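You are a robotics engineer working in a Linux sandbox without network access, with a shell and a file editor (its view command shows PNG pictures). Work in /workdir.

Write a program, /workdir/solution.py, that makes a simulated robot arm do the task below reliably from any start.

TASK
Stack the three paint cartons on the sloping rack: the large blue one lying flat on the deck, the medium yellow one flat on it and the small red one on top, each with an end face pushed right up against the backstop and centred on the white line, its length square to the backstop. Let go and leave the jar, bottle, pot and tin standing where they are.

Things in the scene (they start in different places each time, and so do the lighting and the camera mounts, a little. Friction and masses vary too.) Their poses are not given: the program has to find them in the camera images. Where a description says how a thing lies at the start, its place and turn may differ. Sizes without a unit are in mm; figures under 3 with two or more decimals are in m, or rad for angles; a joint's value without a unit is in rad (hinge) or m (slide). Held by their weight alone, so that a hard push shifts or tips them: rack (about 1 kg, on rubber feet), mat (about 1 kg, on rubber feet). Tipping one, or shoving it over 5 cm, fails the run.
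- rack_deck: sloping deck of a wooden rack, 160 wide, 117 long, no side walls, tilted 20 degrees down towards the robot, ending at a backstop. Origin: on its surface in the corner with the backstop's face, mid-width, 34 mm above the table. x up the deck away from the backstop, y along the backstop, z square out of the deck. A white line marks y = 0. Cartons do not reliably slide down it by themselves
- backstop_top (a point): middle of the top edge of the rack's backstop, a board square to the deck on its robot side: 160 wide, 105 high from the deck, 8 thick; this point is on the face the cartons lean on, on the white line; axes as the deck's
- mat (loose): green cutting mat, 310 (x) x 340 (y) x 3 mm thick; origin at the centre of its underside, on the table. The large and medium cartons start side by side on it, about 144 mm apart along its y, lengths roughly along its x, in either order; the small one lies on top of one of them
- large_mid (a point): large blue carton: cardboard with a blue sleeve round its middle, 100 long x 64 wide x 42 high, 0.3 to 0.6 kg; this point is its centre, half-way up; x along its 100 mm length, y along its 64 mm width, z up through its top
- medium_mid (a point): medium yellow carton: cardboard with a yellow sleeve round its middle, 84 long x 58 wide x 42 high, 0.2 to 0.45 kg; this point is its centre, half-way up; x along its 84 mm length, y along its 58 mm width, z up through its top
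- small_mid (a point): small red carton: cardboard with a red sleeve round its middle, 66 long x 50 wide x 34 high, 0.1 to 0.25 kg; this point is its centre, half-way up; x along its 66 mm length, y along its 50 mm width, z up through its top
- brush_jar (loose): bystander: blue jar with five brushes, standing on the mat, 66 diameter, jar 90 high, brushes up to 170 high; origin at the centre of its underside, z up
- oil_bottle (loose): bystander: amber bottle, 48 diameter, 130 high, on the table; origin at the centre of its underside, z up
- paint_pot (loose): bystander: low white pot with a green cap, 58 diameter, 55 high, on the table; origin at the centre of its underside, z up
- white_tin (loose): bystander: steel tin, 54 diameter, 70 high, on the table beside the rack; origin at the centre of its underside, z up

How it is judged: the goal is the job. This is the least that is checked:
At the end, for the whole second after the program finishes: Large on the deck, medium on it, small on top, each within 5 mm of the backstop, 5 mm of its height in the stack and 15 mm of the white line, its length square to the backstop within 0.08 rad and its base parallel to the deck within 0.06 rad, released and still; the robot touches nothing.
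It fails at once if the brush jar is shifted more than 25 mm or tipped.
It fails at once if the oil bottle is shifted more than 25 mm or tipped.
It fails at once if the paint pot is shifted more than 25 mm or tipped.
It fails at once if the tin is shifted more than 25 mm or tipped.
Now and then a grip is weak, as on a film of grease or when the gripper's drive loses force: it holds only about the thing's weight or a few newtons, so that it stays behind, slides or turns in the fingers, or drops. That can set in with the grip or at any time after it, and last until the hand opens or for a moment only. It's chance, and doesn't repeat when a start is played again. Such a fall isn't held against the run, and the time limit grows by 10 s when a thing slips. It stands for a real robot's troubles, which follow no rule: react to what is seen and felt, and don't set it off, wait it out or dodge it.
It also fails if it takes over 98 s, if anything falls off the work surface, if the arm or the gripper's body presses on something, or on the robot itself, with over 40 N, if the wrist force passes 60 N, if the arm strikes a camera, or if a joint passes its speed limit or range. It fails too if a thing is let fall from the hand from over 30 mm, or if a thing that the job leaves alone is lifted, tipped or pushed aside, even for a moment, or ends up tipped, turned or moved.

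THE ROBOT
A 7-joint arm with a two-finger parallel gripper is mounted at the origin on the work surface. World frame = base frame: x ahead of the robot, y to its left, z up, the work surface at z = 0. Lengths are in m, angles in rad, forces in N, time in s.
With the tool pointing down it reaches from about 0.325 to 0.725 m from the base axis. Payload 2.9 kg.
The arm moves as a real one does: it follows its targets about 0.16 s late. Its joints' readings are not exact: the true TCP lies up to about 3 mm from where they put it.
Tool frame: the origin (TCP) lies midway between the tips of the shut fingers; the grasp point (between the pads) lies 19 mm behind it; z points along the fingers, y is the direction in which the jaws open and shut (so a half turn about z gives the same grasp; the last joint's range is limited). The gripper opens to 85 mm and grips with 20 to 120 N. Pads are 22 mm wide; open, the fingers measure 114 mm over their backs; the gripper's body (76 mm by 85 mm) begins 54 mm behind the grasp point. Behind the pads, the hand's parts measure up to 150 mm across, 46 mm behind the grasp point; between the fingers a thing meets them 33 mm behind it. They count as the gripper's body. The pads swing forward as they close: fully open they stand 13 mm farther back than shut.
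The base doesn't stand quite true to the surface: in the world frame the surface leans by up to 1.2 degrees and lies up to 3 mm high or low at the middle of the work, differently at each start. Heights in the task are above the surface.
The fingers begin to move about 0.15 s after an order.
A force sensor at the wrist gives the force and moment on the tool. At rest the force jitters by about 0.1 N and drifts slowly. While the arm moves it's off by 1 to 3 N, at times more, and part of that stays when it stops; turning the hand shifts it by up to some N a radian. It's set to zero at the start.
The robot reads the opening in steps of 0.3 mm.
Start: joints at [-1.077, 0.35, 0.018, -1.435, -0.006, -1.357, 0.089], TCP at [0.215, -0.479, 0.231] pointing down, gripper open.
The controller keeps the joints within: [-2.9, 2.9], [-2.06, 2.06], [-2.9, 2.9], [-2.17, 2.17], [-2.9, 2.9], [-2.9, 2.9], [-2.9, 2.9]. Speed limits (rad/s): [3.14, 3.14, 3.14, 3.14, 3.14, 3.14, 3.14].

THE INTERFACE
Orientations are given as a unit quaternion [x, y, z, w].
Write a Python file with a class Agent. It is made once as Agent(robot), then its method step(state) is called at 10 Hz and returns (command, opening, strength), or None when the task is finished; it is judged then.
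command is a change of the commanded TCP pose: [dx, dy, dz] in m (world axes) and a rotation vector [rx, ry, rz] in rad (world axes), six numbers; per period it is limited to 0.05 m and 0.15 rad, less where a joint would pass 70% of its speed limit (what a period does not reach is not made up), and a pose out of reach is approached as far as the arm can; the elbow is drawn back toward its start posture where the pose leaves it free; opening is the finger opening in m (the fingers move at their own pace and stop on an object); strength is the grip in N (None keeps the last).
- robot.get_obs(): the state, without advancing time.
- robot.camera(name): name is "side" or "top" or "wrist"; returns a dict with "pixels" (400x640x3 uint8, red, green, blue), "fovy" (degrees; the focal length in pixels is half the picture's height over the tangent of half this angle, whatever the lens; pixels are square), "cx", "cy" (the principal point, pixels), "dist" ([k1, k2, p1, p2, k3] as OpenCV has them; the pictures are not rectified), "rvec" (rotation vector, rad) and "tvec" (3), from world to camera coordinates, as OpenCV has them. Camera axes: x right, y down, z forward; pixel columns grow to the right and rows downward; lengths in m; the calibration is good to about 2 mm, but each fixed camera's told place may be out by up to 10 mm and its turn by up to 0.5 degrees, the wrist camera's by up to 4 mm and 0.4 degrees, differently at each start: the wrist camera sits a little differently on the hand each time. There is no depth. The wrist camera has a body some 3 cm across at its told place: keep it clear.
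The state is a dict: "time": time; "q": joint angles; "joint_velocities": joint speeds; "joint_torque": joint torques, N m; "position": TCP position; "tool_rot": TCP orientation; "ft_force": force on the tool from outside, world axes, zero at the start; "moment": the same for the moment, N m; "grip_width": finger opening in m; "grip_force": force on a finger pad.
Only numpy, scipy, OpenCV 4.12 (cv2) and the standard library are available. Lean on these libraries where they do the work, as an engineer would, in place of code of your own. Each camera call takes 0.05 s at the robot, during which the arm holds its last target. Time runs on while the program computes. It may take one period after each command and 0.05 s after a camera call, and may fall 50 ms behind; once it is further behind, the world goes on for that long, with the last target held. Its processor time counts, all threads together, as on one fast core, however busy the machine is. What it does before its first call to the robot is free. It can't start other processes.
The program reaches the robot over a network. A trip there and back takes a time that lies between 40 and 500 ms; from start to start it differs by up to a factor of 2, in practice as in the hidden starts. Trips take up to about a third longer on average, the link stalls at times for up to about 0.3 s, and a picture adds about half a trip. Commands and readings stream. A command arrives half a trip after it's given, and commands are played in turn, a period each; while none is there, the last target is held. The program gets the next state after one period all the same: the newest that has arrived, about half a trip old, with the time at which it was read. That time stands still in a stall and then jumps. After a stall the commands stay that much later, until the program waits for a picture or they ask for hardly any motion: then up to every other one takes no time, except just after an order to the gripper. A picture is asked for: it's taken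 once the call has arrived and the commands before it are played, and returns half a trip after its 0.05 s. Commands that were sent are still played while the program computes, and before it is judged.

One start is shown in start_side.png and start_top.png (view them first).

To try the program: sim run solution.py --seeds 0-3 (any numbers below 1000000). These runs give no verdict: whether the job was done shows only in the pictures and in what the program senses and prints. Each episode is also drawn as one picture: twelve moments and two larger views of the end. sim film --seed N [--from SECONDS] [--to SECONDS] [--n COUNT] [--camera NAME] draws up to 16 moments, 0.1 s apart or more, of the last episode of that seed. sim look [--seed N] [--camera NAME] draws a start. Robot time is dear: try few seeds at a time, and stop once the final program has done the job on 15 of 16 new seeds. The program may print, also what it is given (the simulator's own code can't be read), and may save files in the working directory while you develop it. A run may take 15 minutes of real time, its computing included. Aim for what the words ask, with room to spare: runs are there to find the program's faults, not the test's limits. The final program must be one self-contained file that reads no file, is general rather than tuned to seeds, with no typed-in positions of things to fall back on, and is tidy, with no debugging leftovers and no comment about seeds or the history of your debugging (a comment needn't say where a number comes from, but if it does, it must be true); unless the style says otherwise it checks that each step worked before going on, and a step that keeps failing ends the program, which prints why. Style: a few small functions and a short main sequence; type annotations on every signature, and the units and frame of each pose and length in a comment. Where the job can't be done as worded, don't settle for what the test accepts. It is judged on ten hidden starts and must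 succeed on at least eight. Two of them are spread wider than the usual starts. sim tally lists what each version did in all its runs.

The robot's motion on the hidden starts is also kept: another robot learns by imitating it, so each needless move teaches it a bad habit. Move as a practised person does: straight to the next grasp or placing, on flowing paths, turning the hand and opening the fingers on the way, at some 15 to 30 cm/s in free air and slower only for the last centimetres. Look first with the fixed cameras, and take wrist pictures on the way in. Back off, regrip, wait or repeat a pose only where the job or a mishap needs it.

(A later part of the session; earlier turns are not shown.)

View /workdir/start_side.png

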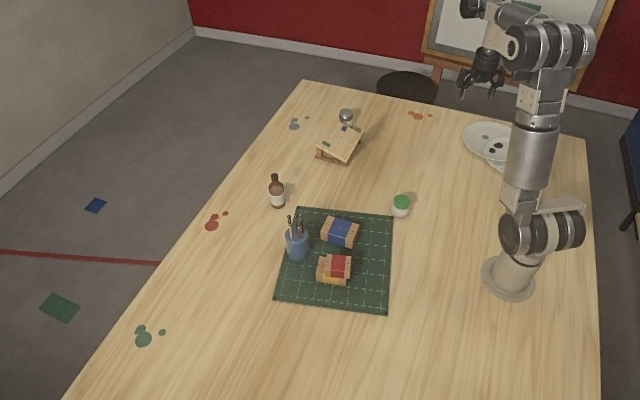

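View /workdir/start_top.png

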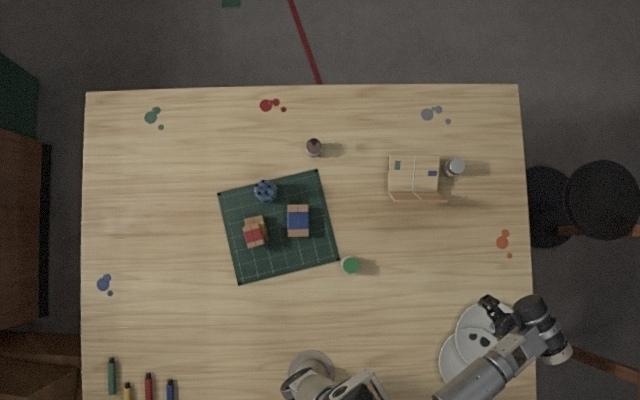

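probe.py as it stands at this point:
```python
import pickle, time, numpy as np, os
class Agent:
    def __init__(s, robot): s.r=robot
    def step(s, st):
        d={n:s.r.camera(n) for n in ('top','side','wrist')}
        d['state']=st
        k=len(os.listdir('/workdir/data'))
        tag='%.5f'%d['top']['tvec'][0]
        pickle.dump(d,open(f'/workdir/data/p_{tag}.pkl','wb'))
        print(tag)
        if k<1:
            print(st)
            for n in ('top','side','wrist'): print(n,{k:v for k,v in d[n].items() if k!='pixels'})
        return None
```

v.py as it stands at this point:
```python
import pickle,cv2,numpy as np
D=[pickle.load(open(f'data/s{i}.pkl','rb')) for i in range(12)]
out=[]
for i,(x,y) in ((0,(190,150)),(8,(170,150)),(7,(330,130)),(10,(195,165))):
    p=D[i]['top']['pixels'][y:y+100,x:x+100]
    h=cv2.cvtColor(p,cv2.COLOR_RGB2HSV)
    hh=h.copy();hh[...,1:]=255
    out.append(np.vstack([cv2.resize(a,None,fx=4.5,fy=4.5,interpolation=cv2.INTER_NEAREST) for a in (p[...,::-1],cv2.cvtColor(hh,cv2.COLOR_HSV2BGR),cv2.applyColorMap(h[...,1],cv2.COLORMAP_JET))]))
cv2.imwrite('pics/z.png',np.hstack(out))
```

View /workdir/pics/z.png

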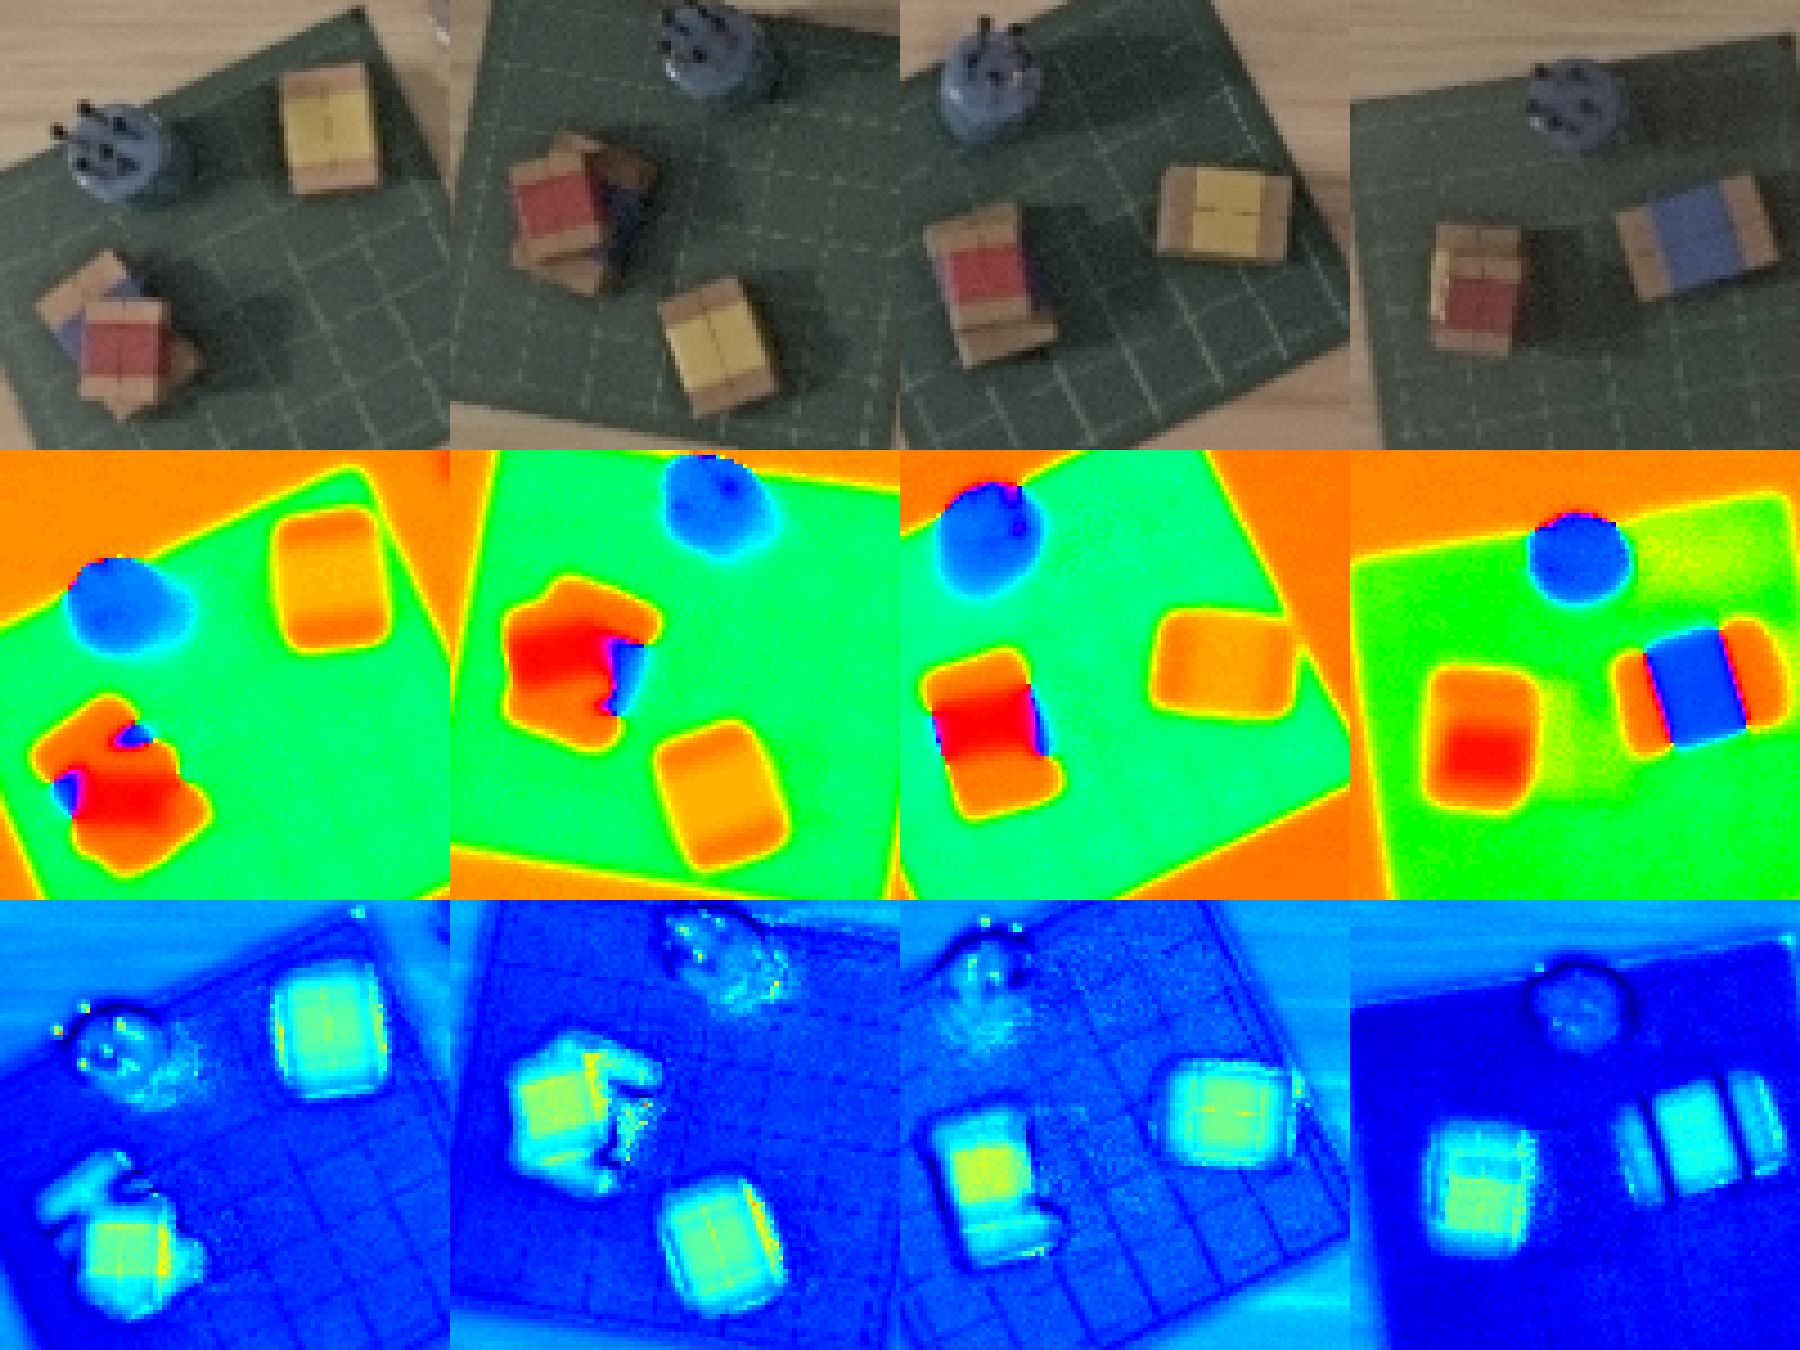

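```bash
cd /workdir; cat > probe.py <<'E'
import pickle, time, numpy as np, cv2
from scipy.spatial.transform import Rotation as R
def ray(c,uv,z):
    f=200/np.tan(np.radians(c['fovy']/2));K=np.array([[f,0,c['cx']],[0,f,c['cy']],[0,0,1]])
    n=cv2.undistortPoints(np.array([[uv]],float),K,c['dist'])[0,0];Rm=R.from_rotvec(c['rvec']).as_matrix()
    C=-Rm.T@c['tvec'];d=Rm.T@[*n,1];return C+d*(z-C[2])/d[2]
def down(y,t=0): return R.from_euler('z',y)*R.from_euler('y',-t)*R.from_euler('x',np.pi)
class Agent:
    def __init__(s, robot): s.r=robot; s.g=s.main(); s.log=[]; s.pics=[]; s.o=.085
    def step(s, st):
        s.st=st
        c=next(s.g,None); s.log.append((st,s.p.copy(),s.R.as_quat()))
        if c is None: pickle.dump((s.log,s.pics),open(f'/workdir/data/w{s.k}.pkl','wb'))
        return c
    def go(s,p,Rr):
        p0,R0=s.p,s.R; rv=(Rr*R0.inv()).as_rotvec()
        n=int(max(np.linalg.norm(p-p0)/.02,np.linalg.norm(rv)/.08))+3
        for i in range(1,n+1):
            u=(1-np.cos(np.pi*i/n))/2; q=p0+u*(p-p0); Q=R.from_rotvec(u*rv)*R0
            c=np.r_[q-s.p,(Q*s.R.inv()).as_rotvec()]; s.p,s.R=q,Q
            yield c,s.o,60
    def wait(s,n):
        for i in range(n): yield np.zeros(6),s.o,60
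    def pic(s): s.pics.append((s.r.camera('wrist'),s.r.get_obs(),s.p,s.R.as_quat()))
    def main(s):
        s.p=s.st['position'];s.R=R.from_quat(s.st['tool_rot'])
        t=s.r.camera('top'); s.k=0 if abs(t['tvec'][0]+.03217)<1e-4 else 10
        a,b,c=[ray(t,uv,.05) for uv in ([(375,223),(263,178),(218,228)] if s.k==0 else [(392,185),(272,217),(223,232)])]
        ya,yb,yc=(-.3,.1,0) if s.k==0 else (-.2,-1.25,0)
        for p,z,Rr in ((a-[.05,0,0],.21,down(ya,.35)),(a-[.03,0,0],.13,down(ya,.35)),(a-[.05,0,0],.22,down(ya)),(b,.22,down(yb)),(b,.11,down(yb)),(b,.22,down(yb)),(c,.22,down(yc)),(c,.14,down(yc))):
            yield from s.go(np.r_[p[:2],z],Rr); s.pic(); yield from s.wait(6); s.pic()
        s.o=0
        yield from s.wait(20); s.pic()
        s.o=.085
        yield from s.wait(15)
E
sim run probe.py --seeds 0;sim run probe.py --seeds 10
cat > v.py <<'E'
import pickle,cv2,numpy as np
from scipy.spatial.transform import Rotation as R
np.set_printoptions(precision=4,suppress=True,linewidth=200)
for k in (0,10):
    log,pics=pickle.load(open(f'data/w{k}.pkl','rb'))
    ims=[pics[i][0]['pixels'][...,::-1] for i in (0,2,3,5,7,8,13,14,16)]
    cv2.imwrite(f'pics/w{k}.png',np.vstack([np.hstack(ims[i*3:i*3+3]) for i in range(3)]))
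    for c,st,p,q in pics:
        Rm=R.from_rotvec(c['rvec']).as_matrix(); C=-Rm.T@c['tvec']
        print(round(st['time'],2),R.from_quat(q).inv().apply(C-p),R.from_quat(st['tool_rot']).inv().apply(C-st['position']),st['position']-p)
    if k==0:
      for st,p,q in log[:45]+log[-38:]: print(round(st['time'],2),p,st['position'],st['ft_force'],st['grip_width'],st['grip_force'])
E
python3 v.py
```

View /workdir/pics/w0.png

View /workdir/pics/w10.png

```text
seed 0: ran (21.67 s)
  peaks (forces smoothed over 0.04 s; joint_speed as a share of its limit): {'wrist_N': 1.05, 'joint_speed': 0.43}
seed 0 drawn, picture: /workdir/pics/film_13_0.png
1 run
seed 10: ran (23.26 s)
  peaks (forces smoothed over 0.04 s; joint_speed as a share of its limit): {'wrist_N': 1.13, 'joint_speed': 0.42}
seed 10 drawn, picture: /workdir/pics/film_14_10.png
1 run
2.29 [ 0.0809 -0.0067 -0.1479] [ 0.0837 -0.011  -0.1424] [-0.0047 -0.0022  0.004 ]
3.05 [ 0.0802 -0.0123 -0.1456] [ 0.084  -0.0156 -0.1421] [-0.0049 -0.0017  0.0019]
3.91 [ 0.0854 -0.0115 -0.1597] [ 0.0859 -0.0152 -0.1492] [-0.0036 -0.0022  0.0094]
4.67 [ 0.0802 -0.0123 -0.1457] [ 0.085  -0.0156 -0.1428] [-0.0059 -0.0013  0.001 ]
5.53 [ 0.0767 -0.0141 -0.1356] [ 0.082  -0.0161 -0.1373] [-0.0008 -0.0008 -0.0045]
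6.28 [ 0.0807 -0.0119 -0.1457] [ 0.0845 -0.0156 -0.1424] [-0.004  -0.0024  0.0028]
8.65 [ 0.0756 -0.0148 -0.1454] [ 0.0823 -0.0133 -0.1423] [-0.0058  0.0013  0.0025]
9.41 [ 0.0798 -0.0135 -0.1459] [ 0.0846 -0.0155 -0.1425] [-0.0037 -0.0022  0.0029]
10.38 [ 0.0804 -0.0139 -0.1594] [ 0.0848 -0.0156 -0.1502] [-0.0036 -0.0017  0.0087]
11.13 [ 0.0793 -0.0138 -0.1451] [ 0.0846 -0.0156 -0.1427] [-0.0047 -0.002   0.0021]
12.09 [ 0.0807 -0.0128 -0.129 ] [ 0.0848 -0.0153 -0.1348] [-0.0036 -0.0025 -0.006 ]
12.86 [ 0.0798 -0.014  -0.1457] [ 0.0846 -0.0157 -0.1423] [-0.0038 -0.0017  0.0029]
14.32 [ 0.0865 -0.0096 -0.1479] [ 0.0883 -0.0131 -0.1431] [-0.0007 -0.0032  0.004 ]
15.09 [ 0.0796 -0.013  -0.146 ] [ 0.0847 -0.0156 -0.1424] [-0.0043 -0.0022  0.0031]
15.85 [ 0.08   -0.0136 -0.163 ] [ 0.0847 -0.0157 -0.1509] [-0.0036 -0.0015  0.0114]
16.62 [ 0.0798 -0.0133 -0.1456] [ 0.0846 -0.0157 -0.1426] [-0.0041 -0.002   0.0026]
18.77 [ 0.08   -0.0134 -0.1458] [ 0.0845 -0.0156 -0.1424] [-0.0037 -0.0018  0.0028]
0.0 [ 0.2207 -0.4752  0.2284] [ 0.2192 -0.4769  0.2285] [0. 0. 0.] 0.085536 0.0
0.23 [ 0.2249 -0.4703  0.228 ] [ 0.2193 -0.477   0.2285] [ 0.0787  0.0128 -0.0731] 0.085536 0.0
0.27 [ 0.2318 -0.4622  0.2275] [ 0.2192 -0.477   0.2285] [-0.0616 -0.1062 -0.0498] 0.085536 0.0
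0.42 [ 0.2412 -0.4511  0.2267] [ 0.2199 -0.4779  0.2295] [-0.2336 -0.4523  0.3733] 0.084942 0.0
0.53 [ 0.2529 -0.4373  0.2258] [ 0.2196 -0.4755  0.2303] [-0.1497 -0.1765 -0.7605] 0.084942 0.0
0.62 [ 0.2666 -0.4211  0.2247] [ 0.2202 -0.4702  0.2304] [-1.3222 -0.4261 -0.2638] 0.084942 0.0
0.72 [ 0.282  -0.403   0.2234] [ 0.2298 -0.458   0.23  ] [-1.5294 -0.3931 -0.1767] 0.084942 0.0
0.82 [ 0.2987 -0.3834  0.2221] [ 0.2449 -0.4437  0.2292] [-0.7487 -0.2497  0.0218] 0.084942 0.0
0.93 [ 0.3162 -0.3627  0.2207] [ 0.2598 -0.4276  0.2285] [-0.2327 -0.4147 -0.8514] 0.084942 0.0
1.02 [ 0.3342 -0.3415  0.2192] [ 0.2748 -0.4102  0.2274] [ 1.0065  0.4968 -0.0744] 0.084942 0.0
1.12 [ 0.3521 -0.3203  0.2178] [ 0.2908 -0.3915  0.2262] [-0.3418  0.4424 -0.1127] 0.084942 0.0
1.23 [ 0.3697 -0.2997  0.2164] [ 0.3079 -0.3714  0.225 ] [-0.0004 -0.0127 -0.1988] 0.084942 0.0
1.32 [ 0.3863 -0.2801  0.215 ] [ 0.3258 -0.3503  0.2236] [-1.1077  0.0622 -0.3704] 0.084942 0.0
1.42 [ 0.4017 -0.2619  0.2138] [ 0.3426 -0.3306  0.2224] [-0.5803  0.2178 -0.9837] 0.084942 0.0
1.52 [ 0.4154 -0.2458  0.2127] [ 0.3612 -0.3083  0.2209] [-0.7377  0.6149  0.168 ] 0.084942 0.0
1.62 [ 0.4271 -0.232   0.2118] [ 0.3779 -0.2884  0.2196] [-0.073   0.8589  0.6043] 0.084942 0.0
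1.72 [ 0.4366 -0.2209  0.211 ] [ 0.3922 -0.2711  0.2184] [ 0.1615  1.1562 -0.38  ] 0.084942 0.0
1.82 [ 0.4435 -0.2128  0.2105] [ 0.4076 -0.2522  0.2171] [-0.1701  0.328  -0.0444] 0.084942 0.0
1.92 [ 0.4477 -0.2078  0.2101] [ 0.419 -0.238  0.216] [0.4359 0.2079 0.0307] 0.084942 0.0
2.02 [ 0.4491 -0.2061  0.21  ] [ 0.429  -0.226   0.2151] [-0.3101  0.2332 -0.158 ] 0.084942 0.0
2.12 [ 0.4491 -0.2061  0.21  ] [ 0.4369 -0.217   0.2141] [-0.7733  0.2811 -0.462 ] 0.084942 0.0
2.38 [ 0.4491 -0.2061  0.21  ] [ 0.4451 -0.2077  0.2141] [-0.5486 -0.0155 -0.5587] 0.084942 0.0
2.49 [ 0.4491 -0.2061  0.21  ] [ 0.4452 -0.2078  0.2142] [-0.5646 -0.099  -0.5495] 0.084942 0.0
2.59 [ 0.4491 -0.2061  0.21  ] [ 0.4447 -0.2078  0.2139] [-0.4684 -0.0164 -0.3188] 0.084942 0.0
2.69 [ 0.4491 -0.2061  0.21  ] [ 0.4441 -0.2077  0.2128] [-0.4908  0.0226 -0.4559] 0.084942 0.0
2.79 [ 0.4491 -0.2061  0.21  ] [ 0.4435 -0.2075  0.2117] [-0.3149  0.1308 -0.4942] 0.084942 0.0
2.89 [ 0.4501 -0.2061  0.206 ] [ 0.4431 -0.2074  0.2109] [-0.5037 -0.2785 -0.5537] 0.084942 0.0
3.15 [ 0.4529 -0.2061  0.1949] [ 0.4446 -0.208   0.2123] [-0.0872 -0.0398 -0.5371] 0.084942 0.0
3.25 [ 0.4569 -0.2061  0.1789] [ 0.4454 -0.2082  0.2117] [-0.4582 -0.0587 -0.0428] 0.084942 0.0
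3.35 [ 0.4613 -0.2061  0.1611] [ 0.4488 -0.2088  0.2093] [-0.792  -0.4181  0.2695] 0.084942 0.0
3.45 [ 0.4653 -0.2061  0.1451] [ 0.4519 -0.2086  0.2006] [-0.7899  0.0762  0.781 ] 0.084942 0.0
3.55 [ 0.4681 -0.2061  0.134 ] [ 0.455  -0.2087  0.1865] [-0.2476 -0.4351 -0.5525] 0.084942 0.0
3.65 [ 0.4691 -0.2061  0.13  ] [ 0.4589 -0.2086  0.1705] [-0.7909  0.0164 -0.6312] 0.084942 0.0
3.74 [ 0.4691 -0.2061  0.13  ] [ 0.4623 -0.2085  0.1564] [-0.588  -0.1752 -0.6283] 0.084942 0.0
4.01 [ 0.4691 -0.2061  0.13  ] [ 0.4658 -0.2082  0.1355] [-0.4601  0.4371 -0.3856] 0.084942 0.0
4.11 [ 0.4691 -0.2061  0.13  ] [ 0.4658 -0.2082  0.1341] [-0.3661  0.2778 -0.16  ] 0.084942 0.0
4.21 [ 0.4691 -0.2061  0.13  ] [ 0.4656 -0.2084  0.1336] [-0.233   0.2246 -0.1406] 0.084942 0.0
4.31 [ 0.4691 -0.2061  0.13  ] [ 0.465  -0.2085  0.133 ] [-0.1869  0.1452 -0.4779] 0.084942 0.0
4.41 [ 0.4691 -0.2061  0.13  ] [ 0.4645 -0.2085  0.1325] [-0.6014  0.2477 -0.3318] 0.084942 0.0
4.5 [ 0.4681 -0.2061  0.1345] [ 0.464  -0.208   0.1319] [-0.2807  0.0735 -0.3125] 0.084942 0.0
4.77 [ 0.4653 -0.2061  0.1469] [ 0.4639 -0.2076  0.1316] [-0.5954 -0.2363 -0.2391] 0.084942 0.0
4.87 [ 0.4613 -0.2061  0.165 ] [ 0.465  -0.2081  0.1332] [-0.215  -0.2614 -0.3575] 0.084942 0.0
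4.97 [ 0.4569 -0.2061  0.185 ] [ 0.4638 -0.2078  0.1379] [-0.5075 -0.319  -1.0276] 0.084942 0.0
5.08 [ 0.4529 -0.2061  0.2031] [ 0.4619 -0.2071  0.148 ] [-0.4509 -0.45   -1.5244] 0.084942 0.0
5.17 [ 0.4501 -0.2061  0.2155] [ 0.459  -0.207   0.1631] [-0.9312 -1.4304 -1.0395] 0.084942 0.0
16.25 [0.4885 0.276  0.14  ] [0.4848 0.2742 0.1433] [-0.4613 -0.0352  0.0624] 0.084942 0.0
16.35 [0.4885 0.276  0.14  ] [0.4847 0.2742 0.143 ] [-0.6335 -0.0149  0.1711] 0.084942 0.0
16.4 [0.4885 0.276  0.14  ] [0.4846 0.2741 0.1429] [-0.8184 -0.1027  0.1204] 0.084942 0.0
16.72 [0.4885 0.276  0.14  ] [0.4843 0.2739 0.1425] [-0.5778  0.2259  0.1133] 0.084942 0.0
16.82 [0.4885 0.276  0.14  ] [0.4843 0.2739 0.1425] [-0.4615  0.1203 -0.0119] 0.084942 0.0
16.92 [0.4885 0.276  0.14  ] [0.4842 0.2738 0.1424] [-0.4559  0.0125  0.0126] 0.075141 0.0
17.02 [0.4885 0.276  0.14  ] [0.4841 0.2738 0.1423] [-0.4347 -0.0103  0.0288] 0.060885 0.0
17.12 [0.4885 0.276  0.14  ] [0.484  0.2737 0.1422] [-0.4294  0.0258  0.1804] 0.046035 0.0
17.22 [0.4885 0.276  0.14  ] [0.4839 0.2737 0.1421] [-0.4587 -0.0316 -0.0116] 0.030294 0.0
17.32 [0.4885 0.276  0.14  ] [0.4838 0.2736 0.142 ] [-0.4369 -0.0983 -0.0257] 0.014553 0.0
17.41 [0.4885 0.276  0.14  ] [0.4838 0.2736 0.142 ] [-0.3851 -0.0988 -0.1065] 0.0008910000000000001 0.0
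17.52 [0.4885 0.276  0.14  ] [0.4837 0.2735 0.1419] [-0.7739 -0.2183 -0.302 ] 0.0 0.0
17.62 [0.4885 0.276  0.14  ] [0.4842 0.2738 0.1424] [-0.5678 -0.0428 -0.3187] 0.0 0.0
17.72 [0.4885 0.276  0.14  ] [0.4844 0.274  0.1426] [-0.9037  0.1258 -0.3153] 0.0 0.0
17.82 [0.4885 0.276  0.14  ] [0.4846 0.2741 0.1427] [-0.8059 -0.0923 -0.1826] 0.0 0.0
17.92 [0.4885 0.276  0.14  ] [0.4846 0.2741 0.1427] [-0.7228  0.052  -0.2059] 0.0 0.0
18.02 [0.4885 0.276  0.14  ] [0.4846 0.2742 0.1427] [-0.8112  0.0181 -0.2952] 0.0 0.0
18.12 [0.4885 0.276  0.14  ] [0.4847 0.2742 0.1428] [-0.5744  0.0573 -0.1705] 0.0 0.0
18.22 [0.4885 0.276  0.14  ] [0.4847 0.2742 0.1428] [-0.6207 -0.0668 -0.1638] 0.0 0.0
18.31 [0.4885 0.276  0.14  ] [0.4847 0.2742 0.1428] [-0.6723 -0.1296 -0.0593] 0.0 0.0
18.42 [0.4885 0.276  0.14  ] [0.4847 0.2742 0.1428] [-0.6265 -0.0506 -0.2313] 0.0 0.0
18.52 [0.4885 0.276  0.14  ] [0.4847 0.2742 0.1428] [-0.6015 -0.082  -0.1471] 0.0 0.0
18.62 [0.4885 0.276  0.14  ] [0.4847 0.2742 0.1428] [-0.7022 -0.0916 -0.0791] 0.0 0.0
18.88 [0.4885 0.276  0.14  ] [0.4847 0.2742 0.1428] [-0.5623 -0.0587 -0.116 ] 0.0 0.0
18.98 [0.4885 0.276  0.14  ] [0.4847 0.2742 0.1428] [-0.5916 -0.0811 -0.2136] 0.0 0.0
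19.08 [0.4885 0.276  0.14  ] [0.4847 0.2742 0.1428] [-0.6817 -0.0374 -0.141 ] 0.010692 0.0
19.18 [0.4885 0.276  0.14  ] [0.4848 0.2742 0.1428] [-0.6908 -0.1332 -0.0395] 0.025839 0.0
19.28 [0.4885 0.276  0.14  ] [0.4848 0.2742 0.1428] [-0.7367 -0.0358 -0.087 ] 0.040689 0.0
19.38 [0.4885 0.276  0.14  ] [0.4847 0.2742 0.1428] [-0.6925  0.0645 -0.0801] 0.055539000000000005 0.0
19.48 [0.4885 0.276  0.14  ] [0.4847 0.2742 0.1428] [-0.6647  0.0205 -0.3675] 0.070092 0.0
19.58 [0.4885 0.276  0.14  ] [0.4848 0.2742 0.1428] [-0.5785 -0.0186 -0.2117] 0.08316 0.0
19.68 [0.4885 0.276  0.14  ] [0.4848 0.2742 0.1428] [-0.6478  0.0113 -0.167 ] 0.084942 0.0
19.78 [0.4885 0.276  0.14  ] [0.4848 0.2742 0.1428] [-0.4765  0.054  -0.0619] 0.084942 0.0
19.88 [0.4885 0.276  0.14  ] [0.4848 0.2742 0.1428] [-0.6303  0.0211 -0.0741] 0.084942 0.0
19.98 [0.4885 0.276  0.14  ] [0.4848 0.2742 0.1428] [-0.7034 -0.0824 -0.1515] 0.084942 0.0
20.08 [0.4885 0.276  0.14  ] [0.4848 0.2742 0.1428] [-0.7031 -0.0167 -0.1206] 0.084942 0.0
20.18 [0.4885 0.276  0.14  ] [0.4848 0.2742 0.1428] [-0.4549 -0.026  -0.0211] 0.084942 0.0
20.28 [0.4885 0.276  0.14  ] [0.4846 0.2741 0.1428] [-0.6769 -0.162  -0.1076] 0.084942 0.0
2.58 [ 0.0813 -0.0089 -0.1466] [ 0.0822 -0.0115 -0.1432] [-0.002  -0.0028  0.0028]
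3.38 [ 0.0851 -0.0138 -0.1457] [ 0.0845 -0.0156 -0.1424] [ 0.0002 -0.003   0.0031]
4.28 [ 0.0875 -0.0135 -0.158 ] [ 0.0859 -0.0153 -0.1496] [-0.0004 -0.0023  0.0083]
5.29 [ 0.0836 -0.014  -0.1446] [ 0.0839 -0.0157 -0.142 ] [-0.0007 -0.0027  0.0023]
6.22 [ 0.08   -0.0135 -0.1363] [ 0.0819 -0.0161 -0.1367] [ 0.002  -0.0033 -0.003 ]
7.06 [ 0.0842 -0.0145 -0.1459] [ 0.0847 -0.0162 -0.1424] [-0.     -0.0031  0.0031]
9.35 [ 0.0937 -0.0168 -0.1457] [ 0.0886 -0.016  -0.1424] [ 0.0012 -0.0064  0.0026]
10.15 [ 0.0856 -0.0157 -0.1459] [ 0.0843 -0.0158 -0.1424] [-0.0003 -0.0025  0.003 ]
11.13 [ 0.086  -0.0155 -0.1608] [ 0.0845 -0.0156 -0.1498] [-0.0001 -0.0027  0.0105]
11.92 [ 0.0861 -0.0155 -0.1458] [ 0.0845 -0.0157 -0.1425] [-0.0004 -0.0029  0.0028]
12.92 [ 0.0861 -0.0157 -0.1301] [ 0.0849 -0.0157 -0.1344] [-0.0005 -0.0025 -0.0047]
13.74 [ 0.0859 -0.0157 -0.1457] [ 0.0844 -0.0156 -0.1423] [-0.0001 -0.0027  0.0029]
15.75 [ 0.0834 -0.0069 -0.1494] [ 0.0855 -0.0106 -0.1435] [-0.0007 -0.0042  0.0052]
16.57 [ 0.0834 -0.0138 -0.146 ] [ 0.0845 -0.0156 -0.1425] [ 0.    -0.003  0.003]
17.36 [ 0.0847 -0.0148 -0.1627] [ 0.0849 -0.0159 -0.1515] [ 0.0012 -0.002   0.0105]
18.17 [ 0.0828 -0.0134 -0.1451] [ 0.0847 -0.0158 -0.1427] [-0.0012 -0.0036  0.002 ]
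20.36 [ 0.0834 -0.0139 -0.146 ] [ 0.0845 -0.0156 -0.1424] [ 0.     -0.0028  0.003 ]
```

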